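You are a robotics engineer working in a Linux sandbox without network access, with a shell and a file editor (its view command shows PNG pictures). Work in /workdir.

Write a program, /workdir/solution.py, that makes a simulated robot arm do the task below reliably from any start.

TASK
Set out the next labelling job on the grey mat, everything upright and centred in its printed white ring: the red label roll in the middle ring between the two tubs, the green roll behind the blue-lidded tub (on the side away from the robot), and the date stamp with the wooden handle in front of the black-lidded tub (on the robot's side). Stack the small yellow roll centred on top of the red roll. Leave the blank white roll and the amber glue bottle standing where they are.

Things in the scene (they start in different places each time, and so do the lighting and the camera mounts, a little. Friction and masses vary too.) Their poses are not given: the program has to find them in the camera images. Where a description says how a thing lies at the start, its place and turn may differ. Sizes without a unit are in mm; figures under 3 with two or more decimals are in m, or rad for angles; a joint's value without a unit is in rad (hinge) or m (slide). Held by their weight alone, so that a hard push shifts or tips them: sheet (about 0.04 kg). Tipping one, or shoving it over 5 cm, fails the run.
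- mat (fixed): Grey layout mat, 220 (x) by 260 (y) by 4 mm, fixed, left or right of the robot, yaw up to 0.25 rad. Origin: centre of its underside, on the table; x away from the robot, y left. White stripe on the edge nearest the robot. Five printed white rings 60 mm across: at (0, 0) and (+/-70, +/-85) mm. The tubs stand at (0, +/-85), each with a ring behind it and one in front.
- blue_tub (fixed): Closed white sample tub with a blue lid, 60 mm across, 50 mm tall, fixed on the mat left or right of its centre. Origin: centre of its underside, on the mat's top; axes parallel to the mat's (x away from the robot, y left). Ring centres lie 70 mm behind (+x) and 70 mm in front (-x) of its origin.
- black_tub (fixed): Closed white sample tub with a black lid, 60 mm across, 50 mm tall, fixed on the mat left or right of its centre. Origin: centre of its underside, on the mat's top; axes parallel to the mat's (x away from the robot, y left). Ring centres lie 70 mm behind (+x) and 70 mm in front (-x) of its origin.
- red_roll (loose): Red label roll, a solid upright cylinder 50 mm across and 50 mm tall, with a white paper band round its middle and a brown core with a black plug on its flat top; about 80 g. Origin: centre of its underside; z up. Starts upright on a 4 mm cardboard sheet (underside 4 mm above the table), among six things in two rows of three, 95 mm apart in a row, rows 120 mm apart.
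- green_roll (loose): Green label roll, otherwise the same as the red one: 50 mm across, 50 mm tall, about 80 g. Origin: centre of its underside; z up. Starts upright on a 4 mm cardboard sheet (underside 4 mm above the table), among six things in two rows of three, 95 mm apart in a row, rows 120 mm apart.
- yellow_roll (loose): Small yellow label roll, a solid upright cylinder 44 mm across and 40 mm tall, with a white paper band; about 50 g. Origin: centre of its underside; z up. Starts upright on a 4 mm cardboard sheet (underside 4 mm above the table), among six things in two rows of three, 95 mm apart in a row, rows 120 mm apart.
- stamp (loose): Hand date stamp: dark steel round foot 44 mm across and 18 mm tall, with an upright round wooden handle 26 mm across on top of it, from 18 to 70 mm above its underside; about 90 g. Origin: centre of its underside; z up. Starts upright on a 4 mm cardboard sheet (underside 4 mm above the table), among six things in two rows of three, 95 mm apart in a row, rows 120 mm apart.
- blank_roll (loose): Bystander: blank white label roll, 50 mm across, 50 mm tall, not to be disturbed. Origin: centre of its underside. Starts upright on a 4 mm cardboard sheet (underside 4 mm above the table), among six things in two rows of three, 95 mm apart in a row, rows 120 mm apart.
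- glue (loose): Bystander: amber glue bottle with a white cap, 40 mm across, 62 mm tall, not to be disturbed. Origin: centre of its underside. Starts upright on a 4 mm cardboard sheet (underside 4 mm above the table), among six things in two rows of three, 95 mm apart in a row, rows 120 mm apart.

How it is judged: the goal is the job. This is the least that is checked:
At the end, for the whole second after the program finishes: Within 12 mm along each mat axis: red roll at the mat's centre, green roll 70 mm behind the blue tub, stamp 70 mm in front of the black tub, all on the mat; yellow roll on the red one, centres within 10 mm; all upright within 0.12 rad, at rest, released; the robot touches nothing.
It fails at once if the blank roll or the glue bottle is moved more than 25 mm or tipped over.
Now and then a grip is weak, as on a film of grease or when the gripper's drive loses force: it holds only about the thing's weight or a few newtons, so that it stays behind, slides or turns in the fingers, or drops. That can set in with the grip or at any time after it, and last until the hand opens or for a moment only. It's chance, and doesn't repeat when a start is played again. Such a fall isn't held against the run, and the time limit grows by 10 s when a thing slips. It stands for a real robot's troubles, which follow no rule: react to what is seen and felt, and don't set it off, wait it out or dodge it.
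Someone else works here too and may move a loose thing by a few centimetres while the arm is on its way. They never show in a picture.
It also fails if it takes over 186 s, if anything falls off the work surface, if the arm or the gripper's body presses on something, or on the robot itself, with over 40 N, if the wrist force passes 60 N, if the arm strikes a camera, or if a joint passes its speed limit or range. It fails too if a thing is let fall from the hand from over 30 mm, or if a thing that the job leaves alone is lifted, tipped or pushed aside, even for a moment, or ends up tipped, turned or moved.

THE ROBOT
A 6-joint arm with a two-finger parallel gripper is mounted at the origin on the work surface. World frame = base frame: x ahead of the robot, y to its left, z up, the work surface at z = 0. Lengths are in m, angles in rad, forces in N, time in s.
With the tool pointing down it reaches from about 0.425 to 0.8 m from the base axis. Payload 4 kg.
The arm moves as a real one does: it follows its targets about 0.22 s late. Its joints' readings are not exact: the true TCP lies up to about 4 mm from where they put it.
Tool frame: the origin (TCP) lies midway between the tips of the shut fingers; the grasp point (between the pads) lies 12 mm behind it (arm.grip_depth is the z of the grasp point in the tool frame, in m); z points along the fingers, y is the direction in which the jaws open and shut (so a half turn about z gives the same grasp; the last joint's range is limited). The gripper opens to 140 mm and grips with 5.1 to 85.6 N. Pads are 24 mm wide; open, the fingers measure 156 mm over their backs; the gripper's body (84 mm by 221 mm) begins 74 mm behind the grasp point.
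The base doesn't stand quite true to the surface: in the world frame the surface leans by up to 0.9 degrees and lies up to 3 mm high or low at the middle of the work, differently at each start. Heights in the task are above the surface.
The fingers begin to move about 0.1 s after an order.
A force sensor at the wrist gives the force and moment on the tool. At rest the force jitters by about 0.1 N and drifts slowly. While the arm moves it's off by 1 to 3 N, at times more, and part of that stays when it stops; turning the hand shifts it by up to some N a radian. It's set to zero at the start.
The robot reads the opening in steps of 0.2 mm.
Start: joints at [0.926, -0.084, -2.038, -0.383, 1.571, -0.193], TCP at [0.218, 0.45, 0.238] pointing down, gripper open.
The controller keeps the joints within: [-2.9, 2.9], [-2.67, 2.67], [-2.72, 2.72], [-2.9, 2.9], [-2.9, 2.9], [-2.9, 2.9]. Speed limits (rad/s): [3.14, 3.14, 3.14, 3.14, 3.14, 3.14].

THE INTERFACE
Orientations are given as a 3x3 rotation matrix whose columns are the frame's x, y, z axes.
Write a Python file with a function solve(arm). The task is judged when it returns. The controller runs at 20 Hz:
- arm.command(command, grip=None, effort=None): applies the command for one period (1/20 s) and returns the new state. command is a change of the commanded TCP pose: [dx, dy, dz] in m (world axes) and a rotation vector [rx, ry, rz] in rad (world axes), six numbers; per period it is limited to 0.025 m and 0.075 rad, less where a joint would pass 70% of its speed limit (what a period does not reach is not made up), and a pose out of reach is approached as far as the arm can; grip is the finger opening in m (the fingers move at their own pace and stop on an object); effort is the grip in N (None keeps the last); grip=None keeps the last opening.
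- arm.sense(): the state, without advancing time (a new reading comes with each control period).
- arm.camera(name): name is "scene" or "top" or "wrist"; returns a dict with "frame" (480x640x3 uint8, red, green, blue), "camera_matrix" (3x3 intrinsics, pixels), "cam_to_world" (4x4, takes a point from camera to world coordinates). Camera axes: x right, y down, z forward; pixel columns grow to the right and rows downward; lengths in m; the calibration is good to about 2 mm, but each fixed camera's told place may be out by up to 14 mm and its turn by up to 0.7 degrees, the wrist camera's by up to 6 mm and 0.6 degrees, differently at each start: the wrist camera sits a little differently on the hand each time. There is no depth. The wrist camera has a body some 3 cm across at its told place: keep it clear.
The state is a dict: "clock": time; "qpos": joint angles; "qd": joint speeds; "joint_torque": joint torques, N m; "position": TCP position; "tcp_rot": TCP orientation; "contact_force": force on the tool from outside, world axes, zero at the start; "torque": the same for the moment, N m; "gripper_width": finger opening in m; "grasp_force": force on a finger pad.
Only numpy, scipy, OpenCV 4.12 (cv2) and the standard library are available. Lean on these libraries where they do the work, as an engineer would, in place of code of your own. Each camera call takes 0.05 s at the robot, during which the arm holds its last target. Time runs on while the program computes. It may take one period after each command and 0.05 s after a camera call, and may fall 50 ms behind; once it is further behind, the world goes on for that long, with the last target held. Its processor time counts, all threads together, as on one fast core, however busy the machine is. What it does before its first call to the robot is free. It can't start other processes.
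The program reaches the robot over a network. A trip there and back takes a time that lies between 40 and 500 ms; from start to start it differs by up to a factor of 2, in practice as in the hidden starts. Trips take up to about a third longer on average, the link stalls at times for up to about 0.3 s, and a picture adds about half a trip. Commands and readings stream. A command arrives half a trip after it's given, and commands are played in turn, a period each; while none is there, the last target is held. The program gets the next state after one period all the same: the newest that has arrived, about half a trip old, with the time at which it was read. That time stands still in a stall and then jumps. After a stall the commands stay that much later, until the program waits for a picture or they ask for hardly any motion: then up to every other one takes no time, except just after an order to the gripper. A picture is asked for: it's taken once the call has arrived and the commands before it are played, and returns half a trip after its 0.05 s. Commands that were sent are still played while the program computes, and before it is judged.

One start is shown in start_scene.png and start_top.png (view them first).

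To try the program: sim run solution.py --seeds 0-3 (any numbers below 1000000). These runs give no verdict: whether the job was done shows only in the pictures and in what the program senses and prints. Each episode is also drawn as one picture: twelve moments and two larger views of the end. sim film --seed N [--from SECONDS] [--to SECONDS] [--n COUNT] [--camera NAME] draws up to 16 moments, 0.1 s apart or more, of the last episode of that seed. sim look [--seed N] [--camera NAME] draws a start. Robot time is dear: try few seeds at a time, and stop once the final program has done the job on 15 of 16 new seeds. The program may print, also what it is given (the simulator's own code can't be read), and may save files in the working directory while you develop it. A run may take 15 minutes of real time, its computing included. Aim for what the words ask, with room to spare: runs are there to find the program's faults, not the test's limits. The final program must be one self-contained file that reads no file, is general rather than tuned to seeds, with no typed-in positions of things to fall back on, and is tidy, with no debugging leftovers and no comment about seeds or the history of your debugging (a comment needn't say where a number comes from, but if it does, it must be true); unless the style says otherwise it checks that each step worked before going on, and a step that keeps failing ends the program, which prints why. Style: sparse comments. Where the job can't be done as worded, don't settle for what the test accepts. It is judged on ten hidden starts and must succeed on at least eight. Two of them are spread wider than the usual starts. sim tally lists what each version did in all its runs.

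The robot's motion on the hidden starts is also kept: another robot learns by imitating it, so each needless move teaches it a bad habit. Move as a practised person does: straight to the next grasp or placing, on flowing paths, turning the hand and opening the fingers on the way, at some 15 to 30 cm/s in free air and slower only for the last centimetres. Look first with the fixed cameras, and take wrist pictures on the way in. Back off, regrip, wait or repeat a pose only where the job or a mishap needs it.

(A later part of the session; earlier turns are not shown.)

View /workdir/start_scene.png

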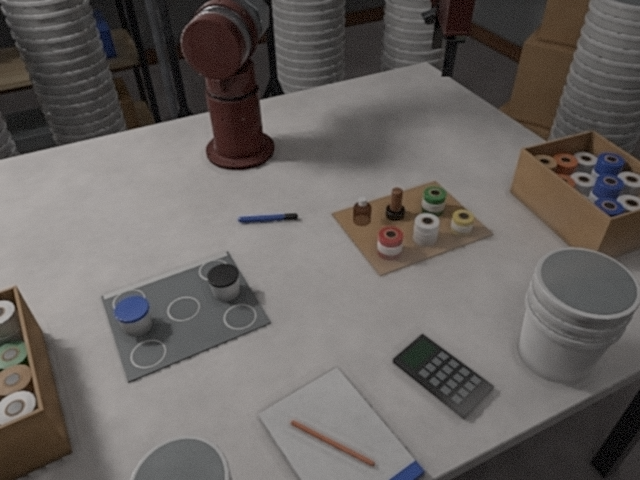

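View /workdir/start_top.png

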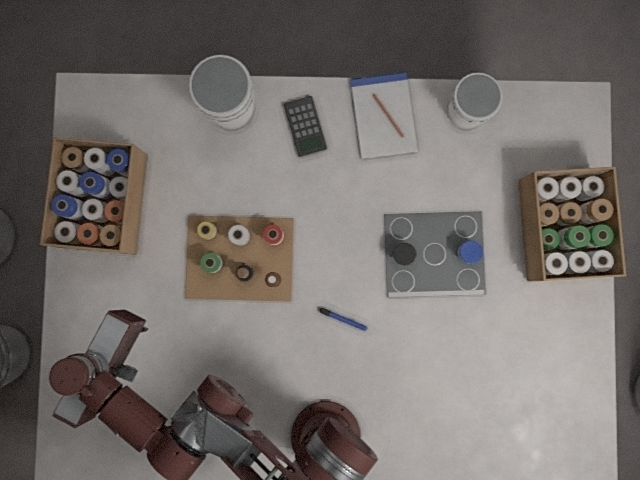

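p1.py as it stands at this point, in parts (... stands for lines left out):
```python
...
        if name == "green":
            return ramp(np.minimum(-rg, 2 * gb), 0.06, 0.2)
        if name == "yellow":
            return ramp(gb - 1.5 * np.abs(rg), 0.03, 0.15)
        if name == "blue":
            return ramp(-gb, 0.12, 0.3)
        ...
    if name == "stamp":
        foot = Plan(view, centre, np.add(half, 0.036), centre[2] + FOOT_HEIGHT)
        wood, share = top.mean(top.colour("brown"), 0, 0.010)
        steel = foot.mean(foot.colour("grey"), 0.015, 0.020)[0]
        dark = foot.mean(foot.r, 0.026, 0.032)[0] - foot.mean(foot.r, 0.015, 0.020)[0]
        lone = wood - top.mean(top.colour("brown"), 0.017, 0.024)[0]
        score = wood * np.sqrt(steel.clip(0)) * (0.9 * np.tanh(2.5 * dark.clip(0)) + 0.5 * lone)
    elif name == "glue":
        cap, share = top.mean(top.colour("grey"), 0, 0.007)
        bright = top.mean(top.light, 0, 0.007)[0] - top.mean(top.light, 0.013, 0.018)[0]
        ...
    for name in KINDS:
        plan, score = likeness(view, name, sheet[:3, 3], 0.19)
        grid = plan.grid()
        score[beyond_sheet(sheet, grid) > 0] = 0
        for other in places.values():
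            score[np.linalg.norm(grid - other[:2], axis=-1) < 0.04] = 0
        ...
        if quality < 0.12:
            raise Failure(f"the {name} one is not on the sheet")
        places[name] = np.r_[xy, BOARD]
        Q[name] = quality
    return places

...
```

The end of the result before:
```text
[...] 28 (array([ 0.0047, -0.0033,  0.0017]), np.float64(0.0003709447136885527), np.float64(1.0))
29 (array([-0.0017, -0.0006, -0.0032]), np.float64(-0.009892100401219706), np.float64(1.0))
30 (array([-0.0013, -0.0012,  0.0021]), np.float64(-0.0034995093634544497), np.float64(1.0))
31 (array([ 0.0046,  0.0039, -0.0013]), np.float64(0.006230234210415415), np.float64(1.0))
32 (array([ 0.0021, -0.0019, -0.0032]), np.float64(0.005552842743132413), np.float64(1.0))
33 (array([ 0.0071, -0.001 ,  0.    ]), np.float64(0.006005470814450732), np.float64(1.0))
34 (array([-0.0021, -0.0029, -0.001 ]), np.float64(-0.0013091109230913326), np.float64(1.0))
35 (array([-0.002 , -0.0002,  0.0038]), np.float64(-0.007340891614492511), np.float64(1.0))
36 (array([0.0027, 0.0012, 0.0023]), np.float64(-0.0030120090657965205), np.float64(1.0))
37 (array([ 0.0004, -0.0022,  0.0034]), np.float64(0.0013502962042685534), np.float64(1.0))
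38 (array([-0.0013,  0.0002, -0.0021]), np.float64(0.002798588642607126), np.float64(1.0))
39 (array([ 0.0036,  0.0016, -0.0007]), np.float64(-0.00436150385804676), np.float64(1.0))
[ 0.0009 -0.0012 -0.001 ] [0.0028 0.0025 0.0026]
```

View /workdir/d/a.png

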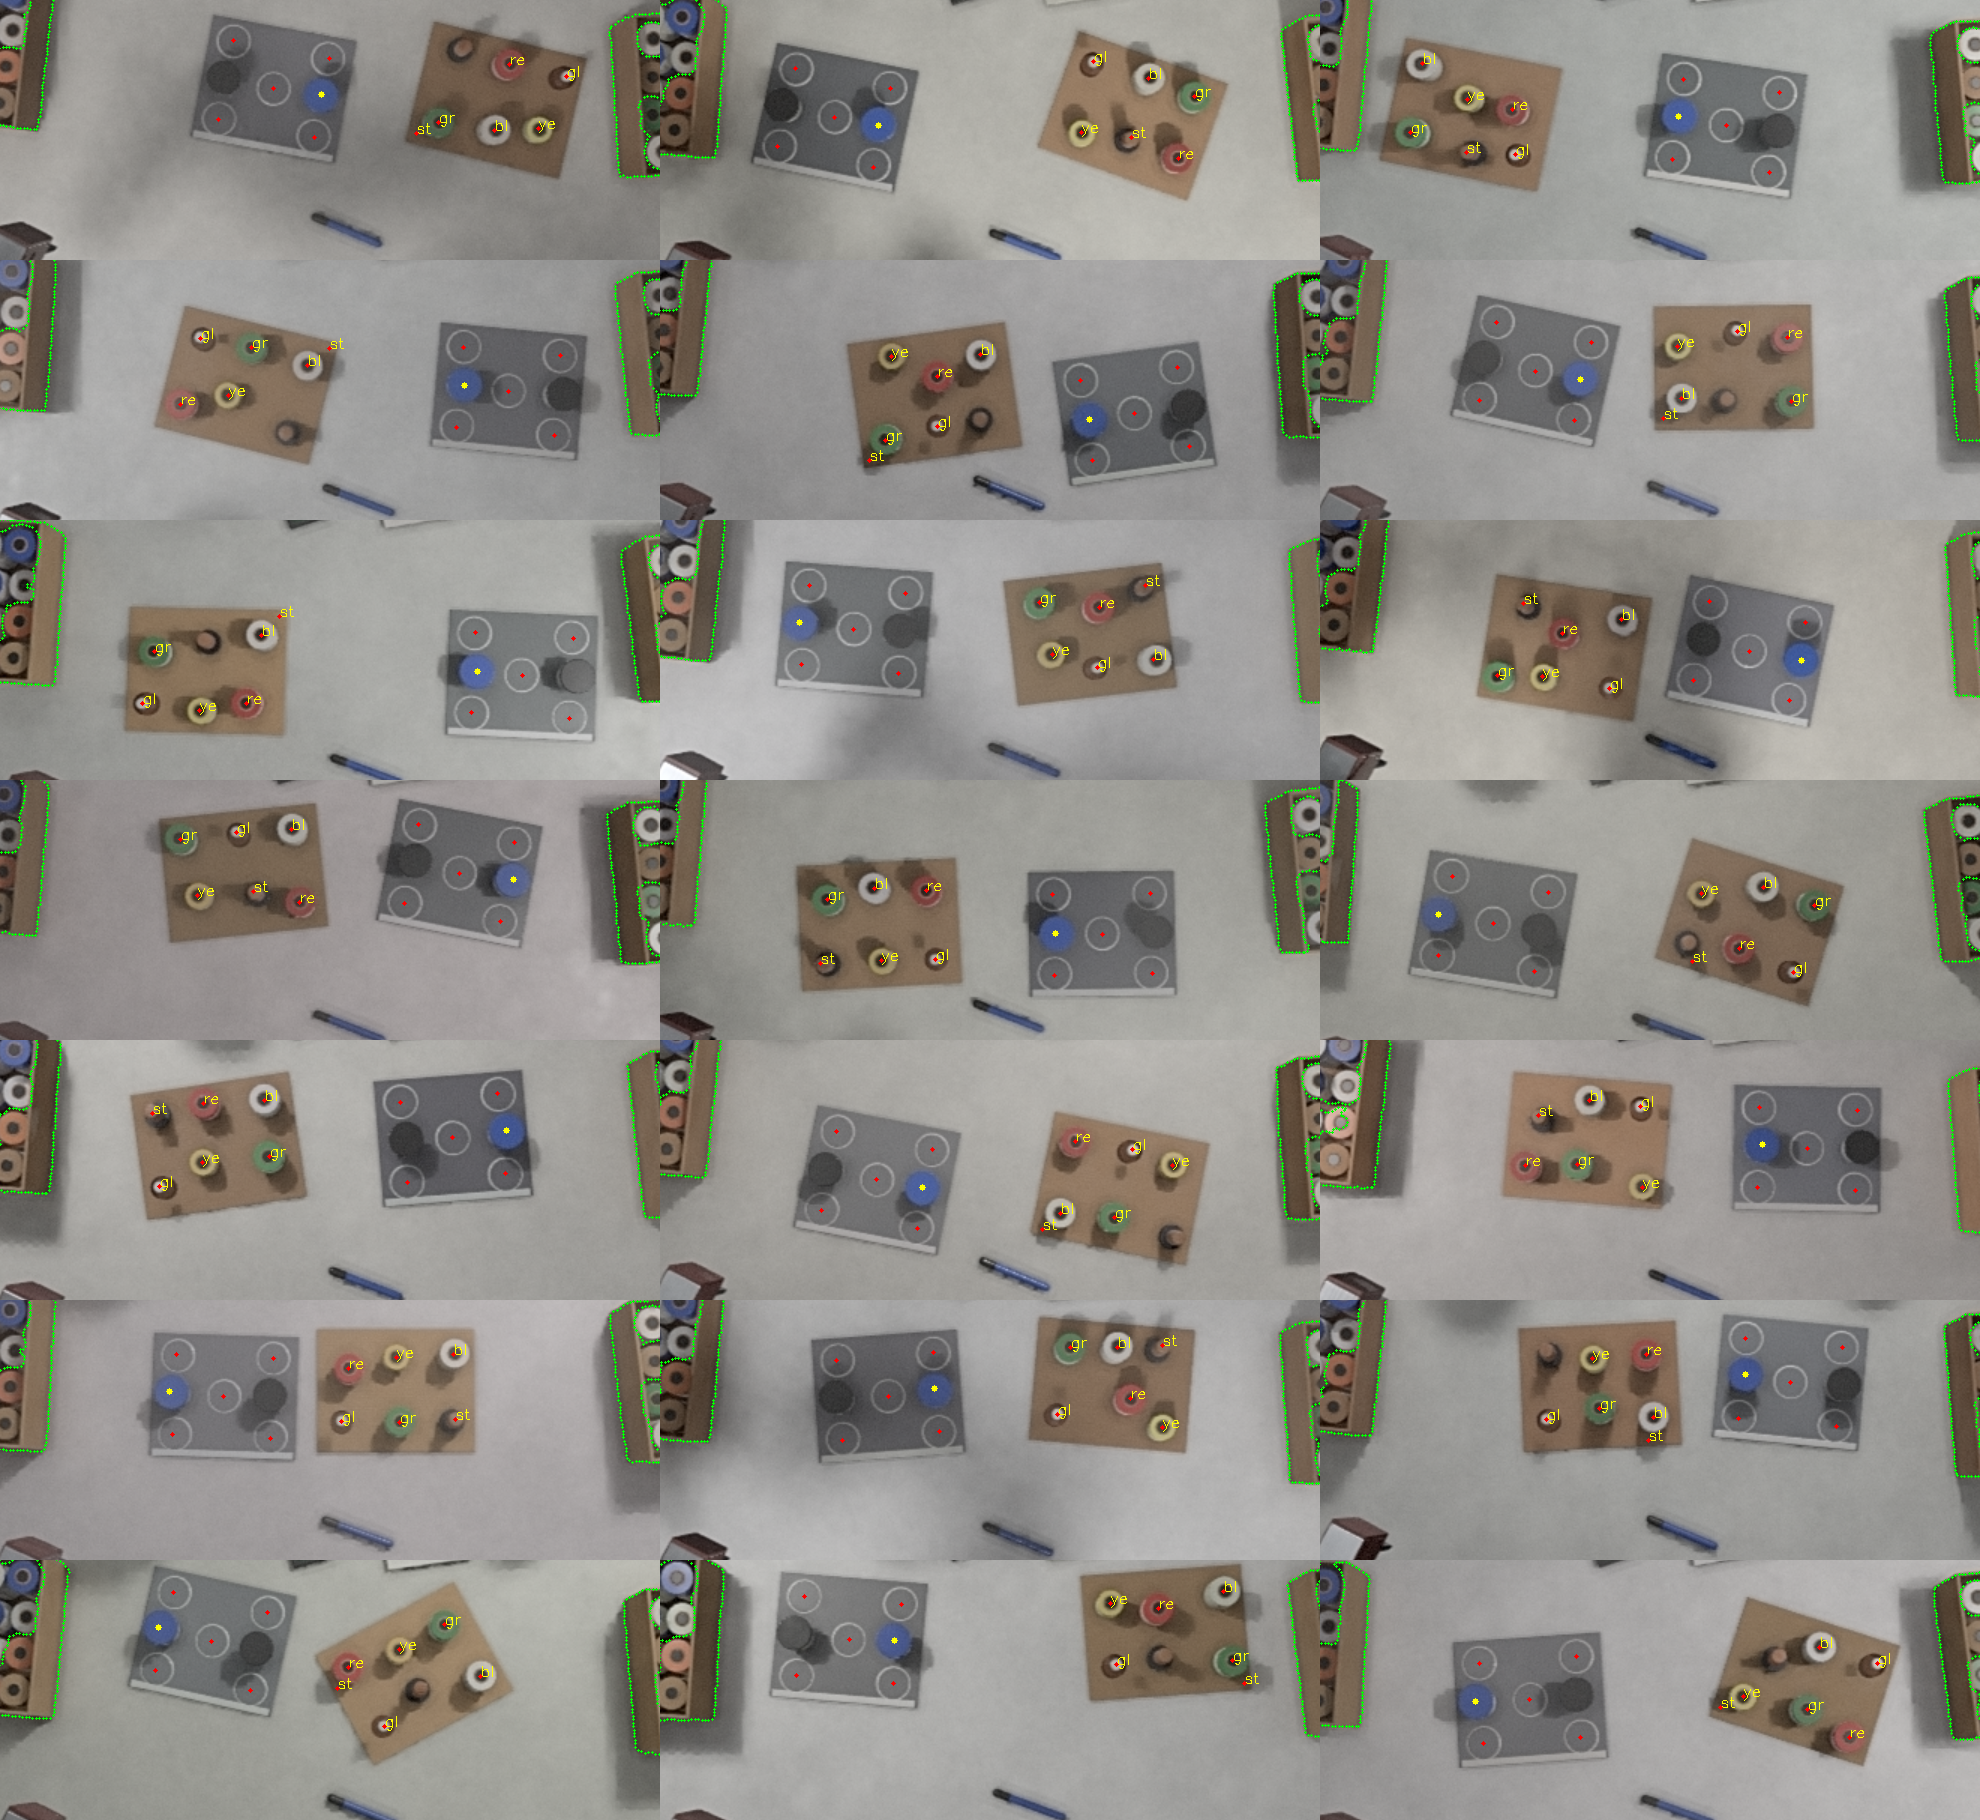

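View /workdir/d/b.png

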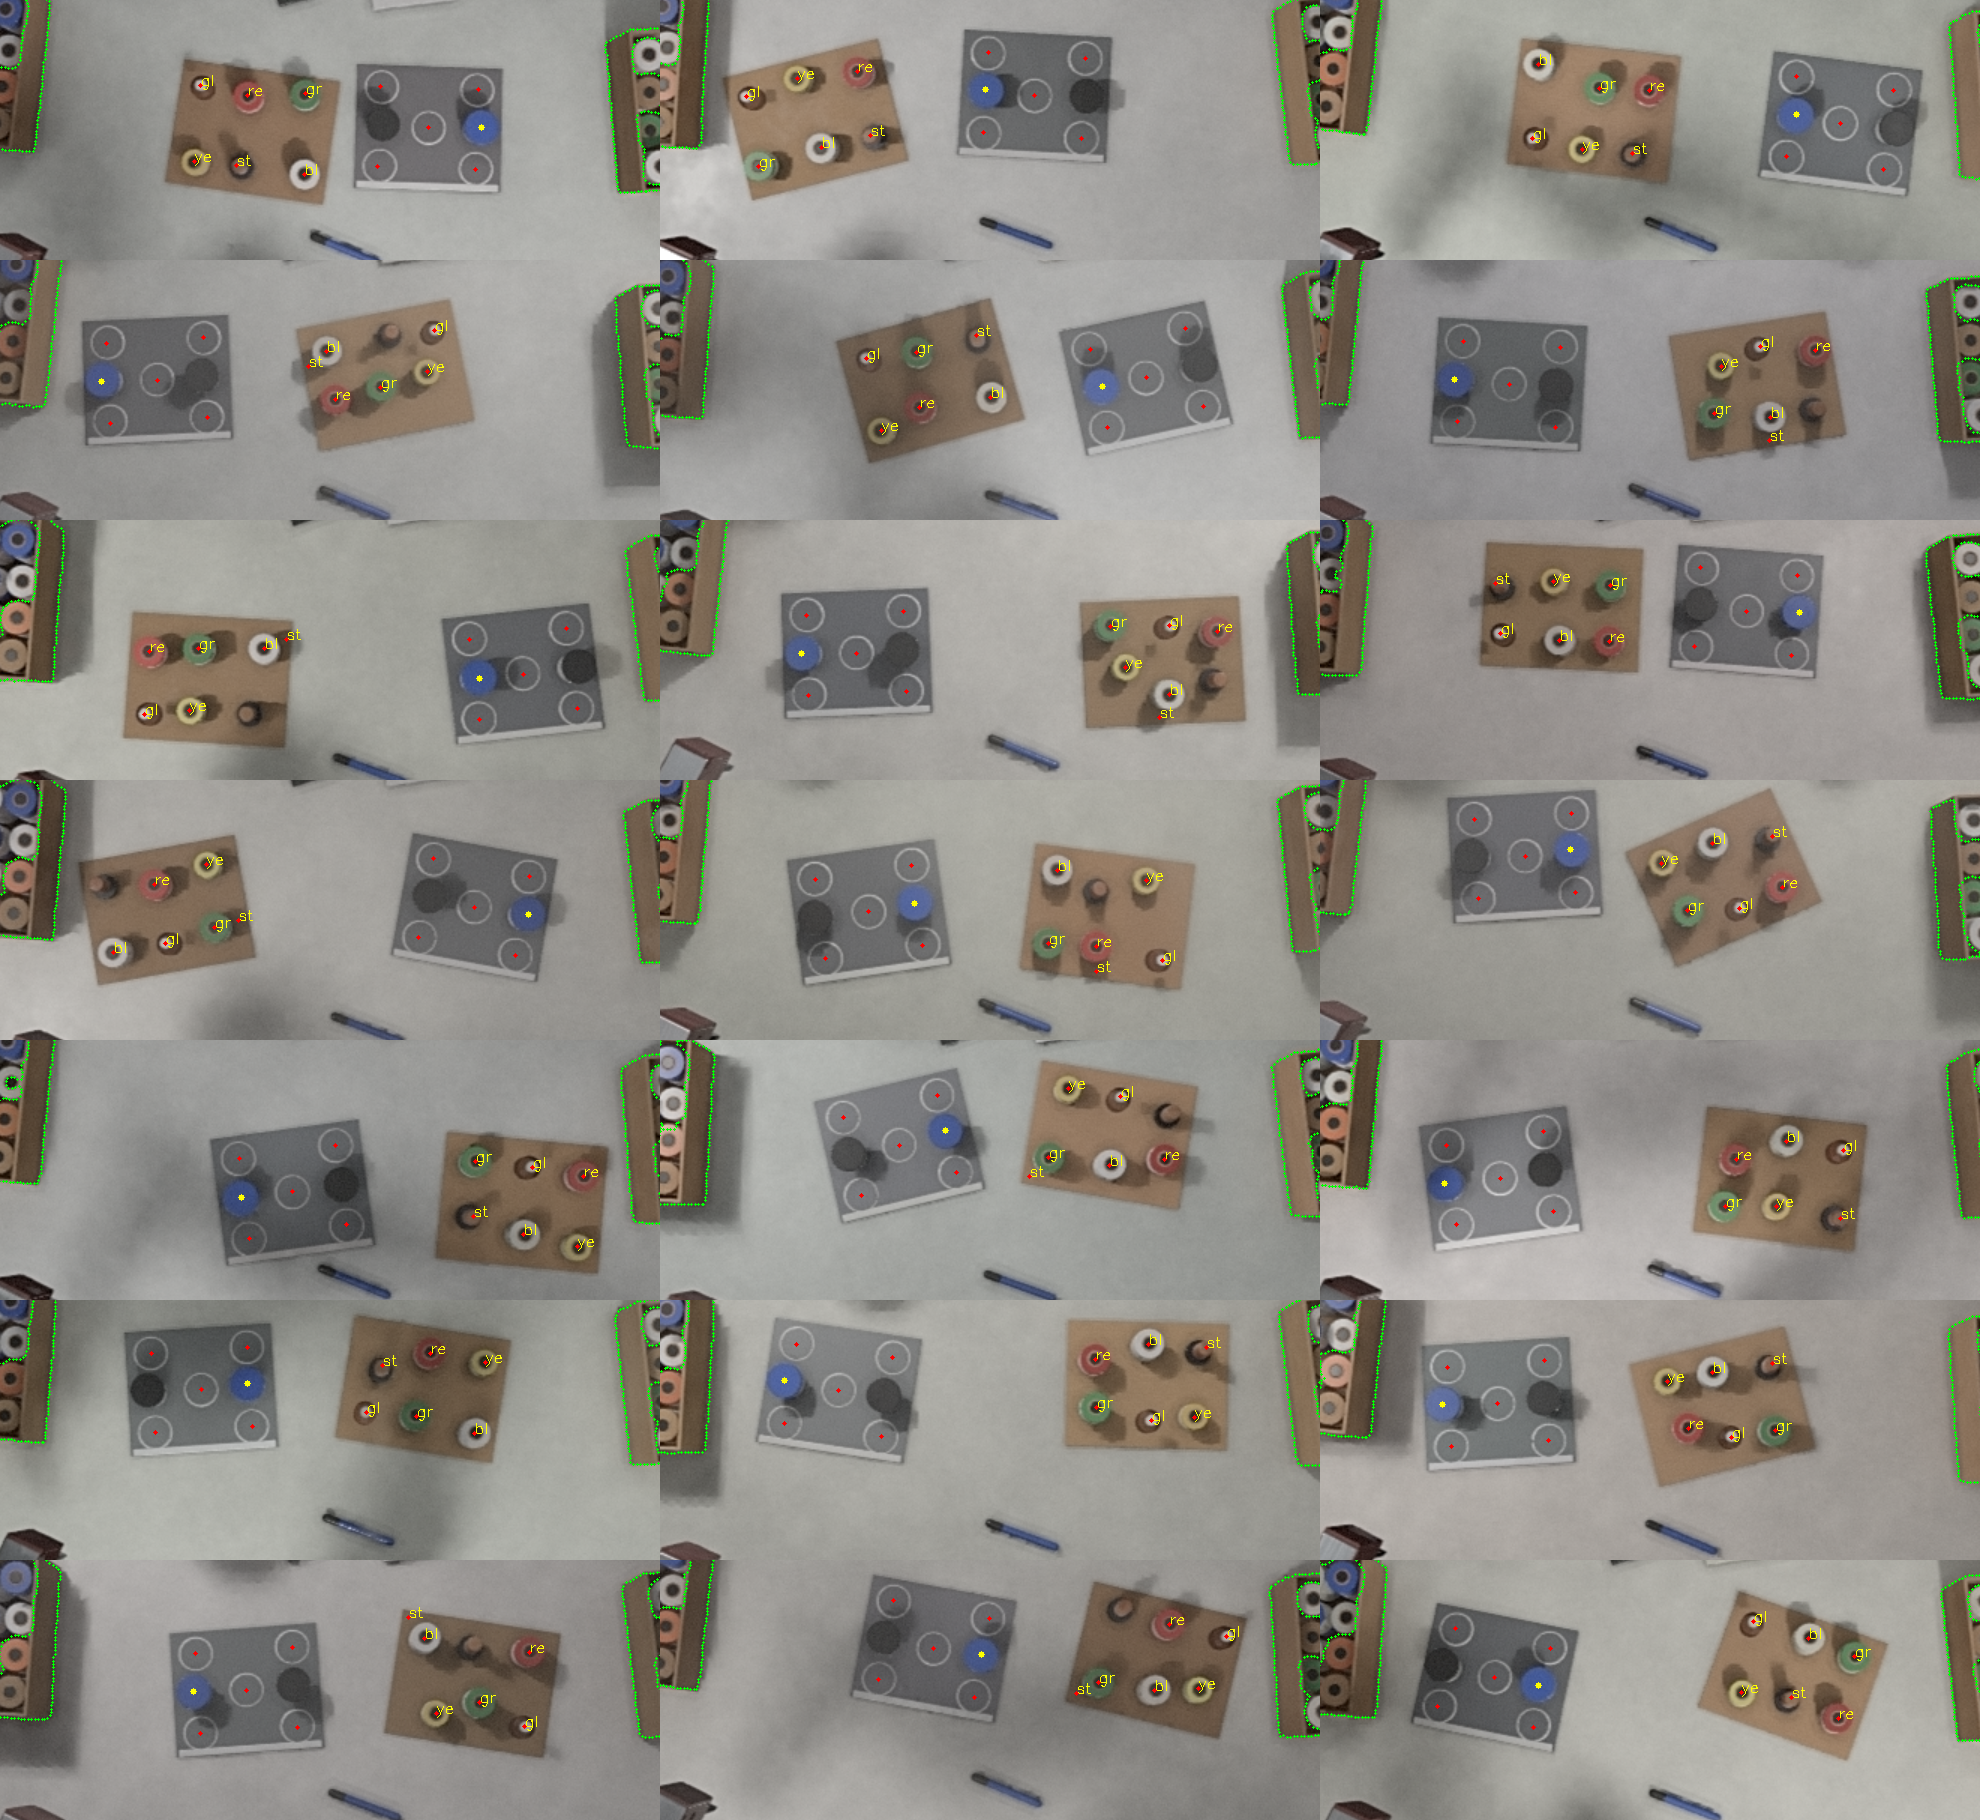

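```bash
cd /workdir; python3 - <<'E'
s=open('p1.py').read()
a=s.index('        steel = foot.mean(foot.colour("grey")');b=s.index('    elif name == "glue"')
s=s[:a]+'''        dim = np.median(foot.r[foot.seen > 0] if foot.seen.any() else foot.r) - foot.r
        warmth = np.exp(-dim) * (1 - np.exp(-foot.rg - foot.gb))
        steel = ramp(np.abs(warmth), 0.26, 0.06) * np.tanh(2 * dim + 0.2).clip(0)
        score = (0.2 + 0.8 * wood) * (foot.mean(steel, 0.015, 0.020)[0] - 0.6 * foot.mean(steel, 0.026, 0.031)[0])
'''+s[b:]
s=s.replace('ramp(gb - 1.5 * np.abs(rg), 0.03, 0.15)','ramp(gb - 1.2 * np.abs(rg), 0.03, 0.15)')
s=s.replace('score[beyond_sheet(sheet, grid) > 0] = 0','score[beyond_sheet(sheet, grid) > -0.008] = 0')
s=s.replace('''        Q[name] = quality''','''        Q[name] = quality; Q[name[:2]]=float(score[np.linalg.norm(grid-xy,axis=-1)>.035].max())''')
open('p1.py','w').write(s)
E
python3 t1.py | head -40 | cut -c1-190
cat > t2.py <<'E'
from p1 import *
import p1,pickle,glob,time
np.set_printoptions(precision=4,suppress=True,linewidth=200)
log,pics=pickle.load(open('d/ex0.pkl','rb'))
top=pics[0][1];v=View(top['frame'],top['camera_matrix'],top['cam_to_world'])
sh,walls=find_sheet(v);pl=find_things(v,sh);mat,q=find_mat(v,np.array([.55,0,BOARD]),(.2,.42),np.arange(-.6,.6,.025));print(pl,mat)
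c,s=pics[1][1:3];T=transform(s['tcp_rot'],s['position'])
told=np.linalg.inv(T)@c['cam_to_world'];M=calibrate_wrist(View(c['frame'],c['camera_matrix'],c['cam_to_world']),T,.1404);print(Q['cal'])
ims=[]
for n,c,s,*_ in pics[2:]:
    if n!='wrist':continue
    tcp=c['cam_to_world']@np.linalg.inv(told);v=View(c['frame'],c['camera_matrix'],tcp@M);w=s['gripper_width']
    v.mask[358:]=0
    for sg in(1,-1): v.hide(apply(tcp,np.array([[x*k,sg*(w/2+y*t),z] for x in(1,-1) for y in (0,1) for k,t,z in((.0105,.008,0),(.015,.016,-.075))])))
    im=np.uint8((v.image*(.6+.4*v.mask[...,None])).clip(0,255))[...,::-1].copy()
    print('--',tcp[:3,3])
    t=time.process_time();yaw=np.arctan2(mat[1,0],mat[0,0])
    m,q=find_mat(v,mat[:3,3],.04,[yaw]);m,g=fit_mat(v,m,[.005,.005,.008,.015,.015,.03]);print('mat',round(q,2),g,m[:3,3],Rotation.from_matrix(m[:3,:3]).as_rotvec(),time.process_time()-t)
    for k in pl:
        t=time.process_time();P,sc=likeness(v,k,pl[k],.06);xy,q=P.peak(sc)
        if q>.15:
            r=fit_thing(v,k,np.r_[xy,BOARD],[.004,.004,.008,1]) if KINDS[k].grip else None
            print(k,round(q,2),xy,r,round(time.process_time()-t,3))
            if r:
                for p,a,b in zip(v.project(DBG[-1][0]),*DBG[-1][1:]): cv2.circle(im,np.int32(p+.5),1,(0,255,0) if b else (0,0,255) if a else (255,0,0),-1)
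    ims.append(im)
cv2.imwrite('d/b.png',np.hstack(ims[-3:]))
E
python3 t2.py
```

View /workdir/d/a.png

View /workdir/d/b.png

```text
10 {'red': 0.82, 're': 0.12, 'green': 0.82, 'gr': 0.09, 'yellow': 0.85, 'ye': 0.1, 'blank': 0.91, 'bl': 0.25, 'stamp': 0.45, 'st': 0.22, 'glue': 0.97, 'gl': 0.12} 0.66 -1 [ 0.551 -0.293] [0.
11 {'red': 0.87, 're': 0.12, 'green': 0.93, 'gr': 0.11, 'yellow': 0.91, 'ye': 0.1, 'blank': 0.92, 'bl': 0.28, 'stamp': 0.52, 'st': 0.24, 'glue': 0.97, 'gl': 0.12} 0.75 -1 [ 0.527 -0.249] [0.
12 {'red': 0.85, 're': 0.13, 'green': 0.89, 'gr': 0.11, 'yellow': 0.89, 'ye': 0.09, 'blank': 0.84, 'bl': 0.25, 'stamp': 0.52, 'st': 0.18, 'glue': 0.98, 'gl': 0.14} 0.86 1 [0.535 0.311] [ 0.5
13 {'red': 0.94, 're': 0.12, 'green': 0.62, 'gr': 0.09, 'yellow': 0.81, 'ye': 0.08, 'blank': 0.89, 'bl': 0.24, 'stamp': 0.54, 'st': 0.31, 'glue': 0.88, 'gl': 0.06} 0.6 1 [0.515 0.143] [ 0.49
14 {'red': 0.83, 're': 0.1, 'green': 0.97, 'gr': 0.13, 'yellow': 0.9, 'ye': 0.12, 'blank': 0.97, 'bl': 0.2, 'stamp': 0.63, 'st': 0.4, 'glue': 0.97, 'gl': 0.08} 0.76 1 [0.499 0.095] [ 0.46  -
15 {'red': 0.92, 're': 0.11, 'green': 0.54, 'gr': 0.09, 'yellow': 0.87, 'ye': 0.09, 'blank': 0.83, 'bl': 0.28, 'stamp': 0.5, 'st': 0.38, 'glue': 0.89, 'gl': 0.07} 0.67 -1 [ 0.543 -0.145] [0.
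16 {'red': 0.85, 're': 0.1, 'green': 0.91, 'gr': 0.1, 'yellow': 0.84, 'ye': 0.11, 'blank': 0.95, 'bl': 0.18, 'stamp': 0.44, 'st': 0.18, 'glue': 0.97, 'gl': 0.1} 0.6 1 [0.471 0.215] [ 0.456 -
17 {'red': 0.92, 're': 0.1, 'green': 0.9, 'gr': 0.09, 'yellow': 0.86, 'ye': 0.09, 'blank': 0.76, 'bl': 0.26, 'stamp': 0.47, 'st': 0.27, 'glue': 0.93, 'gl': 0.09} 0.77 1 [ 0.531 -0.177] [0.54
18 {'red': 0.85, 're': 0.09, 'green': 0.95, 'gr': 0.1, 'yellow': 0.92, 'ye': 0.09, 'blank': 0.92, 'bl': 0.21, 'stamp': 0.54, 'st': 0.21, 'glue': 0.96, 'gl': 0.11} 0.66 -1 [0.511 0.147] [ 0.5
19 {'red': 0.94, 're': 0.09, 'green': 0.88, 'gr': 0.11, 'yellow': 0.81, 'ye': 0.1, 'blank': 0.85, 'bl': 0.21, 'stamp': 0.44, 'st': 0.32, 'glue': 0.92, 'gl': 0.06} 0.64 -1 [0.571 0.147] [ 0.5
20 {'red': 0.84, 're': 0.1, 'green': 0.97, 'gr': 0.1, 'yellow': 0.87, 'ye': 0.09, 'blank': 0.89, 'bl': 0.24, 'stamp': 0.54, 'st': 0.31, 'glue': 0.98, 'gl': 0.1} 0.62 1 [0.483 0.191] [ 0.46  
21 {'red': 0.82, 're': 0.1, 'green': 0.89, 'gr': 0.11, 'yellow': 0.46, 'ye': 0.09, 'blank': 0.86, 'bl': 0.2, 'stamp': 0.46, 'st': 0.3, 'glue': 0.97, 'gl': 0.05} 0.71 1 [ 0.483 -0.173] [0.484
22 {'red': 0.83, 're': 0.12, 'green': 0.95, 'gr': 0.11, 'yellow': 0.81, 'ye': 0.08, 'blank': 0.78, 'bl': 0.36, 'stamp': 0.48, 'st': 0.36, 'glue': 0.96, 'gl': 0.09} 1.01 -1 [0.551 0.195] [ 0.
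23 {'red': 0.88, 're': 0.11, 'green': 0.86, 'gr': 0.12, 'yellow': 0.86, 'ye': 0.1, 'blank': 0.96, 'bl': 0.18, 'stamp': 0.53, 'st': 0.3, 'glue': 0.98, 'gl': 0.07} 0.54 -1 [ 0.471 -0.225] [0.4
24 {'red': 0.93, 're': 0.14, 'green': 0.69, 'gr': 0.12, 'yellow': 0.9, 'ye': 0.09, 'blank': 0.96, 'bl': 0.17, 'stamp': 0.53, 'st': 0.19, 'glue': 0.97, 'gl': 0.04} 0.72 1 [0.559 0.107] [ 0.53
25 {'red': 0.95, 're': 0.1, 'green': 0.68, 'gr': 0.08, 'yellow': 0.7, 'ye': 0.11, 'blank': 0.78, 'bl': 0.25, 'stamp': 0.49, 'st': 0.3, 'glue': 0.91, 'gl': 0.04} 0.45 1 [ 0.571 -0.117] [0.566
26 {'red': 0.85, 're': 0.09, 'green': 0.8, 'gr': 0.09, 'yellow': 0.87, 'ye': 0.09, 'blank': 0.88, 'bl': 0.26, 'stamp': 0.48, 'st': 0.27, 'glue': 0.97, 'gl': 0.11} 0.66 -1 [ 0.579 -0.217] [0.
27 {'red': 0.77, 're': 0.09, 'green': 0.72, 'gr': 0.1, 'yellow': 0.93, 'ye': 0.07, 'blank': 0.98, 'bl': 0.17, 'stamp': 0.5, 'st': 0.33, 'glue': 0.97, 'gl': 0.09} 0.57 1 [0.583 0.087] [ 0.584
28 {'red': 0.85, 're': 0.11, 'green': 0.71, 'gr': 0.11, 'yellow': 0.39, 'ye': 0.1, 'blank': 0.91, 'bl': 0.18, 'stamp': 0.53, 'st': 0.23, 'glue': 0.97, 'gl': 0.05} 0.6 1 [ 0.531 -0.149] [0.59
29 {'red': 0.83, 're': 0.1, 'green': 0.96, 'gr': 0.12, 'yellow': 0.75, 'ye': 0.15, 'blank': 0.84, 'bl': 0.28, 'stamp': 0.46, 'st': 0.19, 'glue': 0.98, 'gl': 0.13} 0.65 -1 [ 0.603 -0.309] [0.
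30 {'red': 0.93, 're': 0.14, 'green': 0.61, 'gr': 0.11, 'yellow': 0.76, 'ye': 0.13, 'blank': 0.89, 'bl': 0.23, 'stamp': 0.43, 'st': 0.35, 'glue': 0.97, 'gl': 0.11} 0.58 1 [ 0.515 -0.269] [0.
31 {'red': 0.81, 're': 0.1, 'green': 0.81, 'gr': 0.11, 'yellow': 0.75, 'ye': 0.11, 'blank': 0.97, 'bl': 0.19, 'stamp': 0.59, 'st': 0.16, 'glue': 0.98, 'gl': 0.09} 0.74 -1 [0.503 0.131] [ 0.5
32 {'red': 0.93, 're': 0.13, 'green': 0.34, 'gr': 0.09, 'yellow': 0.83, 'ye': 0.12, 'blank': 0.89, 'bl': 0.2, 'stamp': 0.54, 'st': 0.23, 'glue': 0.96, 'gl': 0.14} 0.9 1 [0.527 0.303] [ 0.564
33 {'red': 0.76, 're': 0.09, 'green': 0.88, 'gr': 0.12, 'yellow': 0.86, 'ye': 0.09, 'blank': 0.89, 'bl': 0.27, 'stamp': 0.54, 'st': 0.22, 'glue': 0.98, 'gl': 0.04} 0.91 1 [0.539 0.095] [ 0.5
34 {'red': 0.91, 're': 0.11, 'green': 0.51, 'gr': 0.07, 'yellow': 0.64, 'ye': 0.06, 'blank': 0.83, 'bl': 0.27, 'stamp': 0.44, 'st': 0.31, 'glue': 0.86, 'gl': 0.05} 0.72 1 [ 0.531 -0.097] [0.
35 {'red': 0.97, 're': 0.1, 'green': 0.56, 'gr': 0.06, 'yellow': 0.82, 'ye': 0.07, 'blank': 0.84, 'bl': 0.19, 'stamp': 0.45, 'st': 0.26, 'glue': 0.83, 'gl': 0.05} 0.71 1 [0.523 0.103] [ 0.52
36 {'red': 0.94, 're': 0.11, 'green': 0.71, 'gr': 0.11, 'yellow': 0.87, 'ye': 0.09, 'blank': 0.91, 'bl': 0.18, 'stamp': 0.51, 'st': 0.38, 'glue': 0.96, 'gl': 0.08} 0.74 1 [ 0.511 -0.189] [0.
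37 {'red': 0.77, 're': 0.11, 'green': 0.86, 'gr': 0.12, 'yellow': 0.87, 'ye': 0.11, 'blank': 0.93, 'bl': 0.21, 'stamp': 0.55, 'st': 0.32, 'glue': 0.96, 'gl': 0.1} 0.95 1 [0.455 0.211] [ 0.45
38 {'red': 0.94, 're': 0.11, 'green': 0.72, 'gr': 0.1, 'yellow': 0.87, 'ye': 0.11, 'blank': 0.86, 'bl': 0.18, 'stamp': 0.47, 'st': 0.41, 'glue': 0.93, 'gl': 0.08} 0.86 1 [ 0.479 -0.301] [0.5
39 {'red': 0.89, 're': 0.1, 'green': 0.85, 'gr': 0.11, 'yellow': 0.81, 'ye': 0.11, 'blank': 0.95, 'bl': 0.17, 'stamp': 0.48, 'st': 0.25, 'glue': 0.98, 'gl': 0.1} 0.54 -1 [0.583 0.151] [ 0.57
40 {'red': 0.84, 're': 0.11, 'green': 0.59, 'gr': 0.1, 'yellow': 0.88, 'ye': 0.08, 'blank': 0.73, 'bl': 0.28, 'stamp': 0.48, 'st': 0.33, 'glue': 0.97, 'gl': 0.11} 0.69 -1 [0.507 0.283] [ 0.5
41 {'red': 0.82, 're': 0.1, 'green': 0.57, 'gr': 0.09, 'yellow': 0.55, 'ye': 0.07, 'blank': 0.89, 'bl': 0.17, 'stamp': 0.42, 'st': 0.25, 'glue': 0.94, 'gl': 0.02} 0.87 -1 [ 0.491 -0.205] [0.
42 {'red': 0.78, 're': 0.1, 'green': 0.83, 'gr': 0.1, 'yellow': 0.43, 'ye': 0.06, 'blank': 0.74, 'bl': 0.3, 'stamp': 0.4, 'st': 0.34, 'glue': 0.88, 'gl': 0.07} 0.79 -1 [ 0.559 -0.129] [0.602
43 {'red': 0.9, 're': 0.11, 'green': 0.91, 'gr': 0.11, 'yellow': 0.85, 'ye': 0.11, 'blank': 0.93, 'bl': 0.15, 'stamp': 0.54, 'st': 0.21, 'glue': 0.97, 'gl': 0.14} 0.7 1 [ 0.443 -0.333] [0.46
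44 {'red': 0.81, 're': 0.1, 'green': 0.73, 'gr': 0.09, 'yellow': 0.89, 'ye': 0.08, 'blank': 0.94, 'bl': 0.14, 'stamp': 0.46, 'st': 0.14, 'glue': 0.95, 'gl': 0.1} 0.58 -1 [ 0.563 -0.209] [0.5
45 {'red': 0.92, 're': 0.1, 'green': 0.93, 'gr': 0.1, 'yellow': 0.83, 'ye': 0.1, 'blank': 0.91, 'bl': 0.21, 'stamp': 0.5, 'st': 0.11, 'glue': 0.97, 'gl': 0.11} 0.85 1 [ 0.487 -0.229] [0.494 
46 {'red': 0.83, 're': 0.09, 'green': 0.78, 'gr': 0.08, 'yellow': 0.89, 'ye': 0.08, 'blank': 0.89, 'bl': 0.19, 'stamp': 0.54, 'st': 0.14, 'glue': 0.94, 'gl': 0.1} 0.77 -1 [ 0.575 -0.165] [0.
47 {'red': 0.91, 're': 0.1, 'green': 0.96, 'gr': 0.11, 'yellow': 0.7, 'ye': 0.09, 'blank': 0.88, 'bl': 0.18, 'stamp': 0.49, 'st': 0.18, 'glue': 0.97, 'gl': 0.06} 0.56 1 [ 0.579 -0.277] [0.57
48 {'red': 0.85, 're': 0.1, 'green': 0.96, 'gr': 0.11, 'yellow': 0.88, 'ye': 0.09, 'blank': 0.89, 'bl': 0.17, 'stamp': 0.47, 'st': 0.22, 'glue': 0.97, 'gl': 0.08} 0.75 1 [ 0.543 -0.129] [0.5
49 {'red': 0.9, 're': 0.1, 'green': 0.9, 'gr': 0.11, 'yellow': 0.89, 'ye': 0.08, 'blank': 0.77, 'bl': 0.23, 'stamp': 0.4, 'st': 0.36, 'glue': 0.9, 'gl': 0.11} 0.73 1 [ 0.511 -0.249] [0.506 0
{'red': array([ 0.433, -0.115,  0.004]), 'green': array([ 0.443, -0.277,  0.004]), 'yellow': array([ 0.431, -0.191,  0.004]), 'blank': array([ 0.555, -0.173,  0.004]), 'stamp': array([ 0.543, -0.267,  0.004]), 'glue': array([ 0.545, -0.075,  0.004])} [[ 0.9748  0.2231  0.      0.47  ]
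 [-0.2231  0.9748  0.      0.234 ]
 [ 0.      0.      1.      0.004 ]
 [ 0.      0.      0.      1.    ]]
(array([-0.0017,  0.0004, -0.0022]), np.float64(-0.007975697970572817), np.float64(1.0))
-- [0.3724 0.2015 0.1612]
mat 0.65 65 [0.4546 0.2295 0.0042] [ 0.0398 -0.0215 -0.2154] 0.02286507900000001
-- [0.3819 0.1862 0.1558]
mat 0.63 67 [0.4546 0.2302 0.0044] [ 0.0327 -0.0268 -0.2168] 0.022173777999999977
-- [0.3823 0.1863 0.0966]
mat 0.59 60 [0.4555 0.2289 0.0045] [ 0.0431 -0.0154 -0.2144] 0.02284268899999997
-- [0.5186 0.3659 0.1153]
mat 0.1 12 [0.4565 0.2258 0.0003] [ 0.0003 -0.0005 -0.225 ] 0.018003637000000072
-- [0.519  0.3664 0.1158]
mat 0.41 61 [ 0.4541  0.2322 -0.0019] [-0.0828  0.0059 -0.2216] 0.022365497999999873
-- [0.4245 0.2597 0.1165]
mat 0.63 61 [0.4576 0.2338 0.0029] [-0.0256 -0.0042 -0.2124] 0.022985358999999983
-- [0.3932 0.0043 0.1163]
mat 0.29 45 [0.4584 0.2323 0.0001] [-0.0669  0.0237 -0.2148] 0.021657867999999914
red 0.98 [ 0.423 -0.113] (array([ 0.4208, -0.1205, -0.0082]), np.float64(0.0), np.float64(0.7521367521367521)) 0.013
yellow 0.25 [ 0.427 -0.163] (array([ 0.4245, -0.1761, -0.0152]), np.float64(0.0), np.float64(0.4027777777777778)) 0.015
glue 0.67 [ 0.517 -0.131] None 0.003
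-- [ 0.4583 -0.2585  0.1357]
mat 0.0 0 [0.4   0.164 0.004] [ 0.     0.    -0.225] 0.011607834000000095
red 0.96 [ 0.425 -0.115] (array([ 0.4217, -0.1118, -0.0009]), np.float64(0.0), np.float64(0.8389830508474576)) 0.015
green 0.99 [ 0.435 -0.279] (array([ 0.431 , -0.2799, -0.0086]), np.float64(0.0), np.float64(0.8571428571428571)) 0.015
yellow 0.93 [ 0.423 -0.191] (array([ 0.4186, -0.189 , -0.0047]), np.float64(0.0), np.float64(0.8846153846153846)) 0.015
blank 0.97 [ 0.547 -0.177] None 0.006
stamp 0.64 [ 0.535 -0.267] (array([ 0.5354, -0.2668, -0.0083]), np.float64(0.0), np.float64(0.7596153846153846)) 0.015
glue 0.92 [ 0.535 -0.081] None 0.004
-- [ 0.389  -0.1749  0.0963]
mat 0.0 0 [0.4   0.164 0.004] [ 0.     0.    -0.225] 0.01091157400000009
red 1.0 [ 0.425 -0.115] (array([ 0.4229, -0.1142, -0.0032]), np.float64(0.0), np.float64(0.831858407079646)) 0.013
green 0.99 [ 0.435 -0.277] (array([ 0.4335, -0.2845, -0.0086]), np.float64(0.0), np.float64(0.7692307692307693)) 0.014
yellow 0.97 [ 0.421 -0.191] (array([ 0.4206, -0.1924, -0.0042]), np.float64(0.0), np.float64(0.9369369369369369)) 0.012
blank 0.15 [ 0.513 -0.257] None 0.005
stamp 0.35 [ 0.525 -0.263] (array([ 0.5293, -0.2661, -0.0075]), np.float64(0.0), np.float64(0.38271604938271603)) 0.014
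Exception ignored on flushing sys.stdout:
BrokenPipeError: [Errno 32] Broken pipe
```

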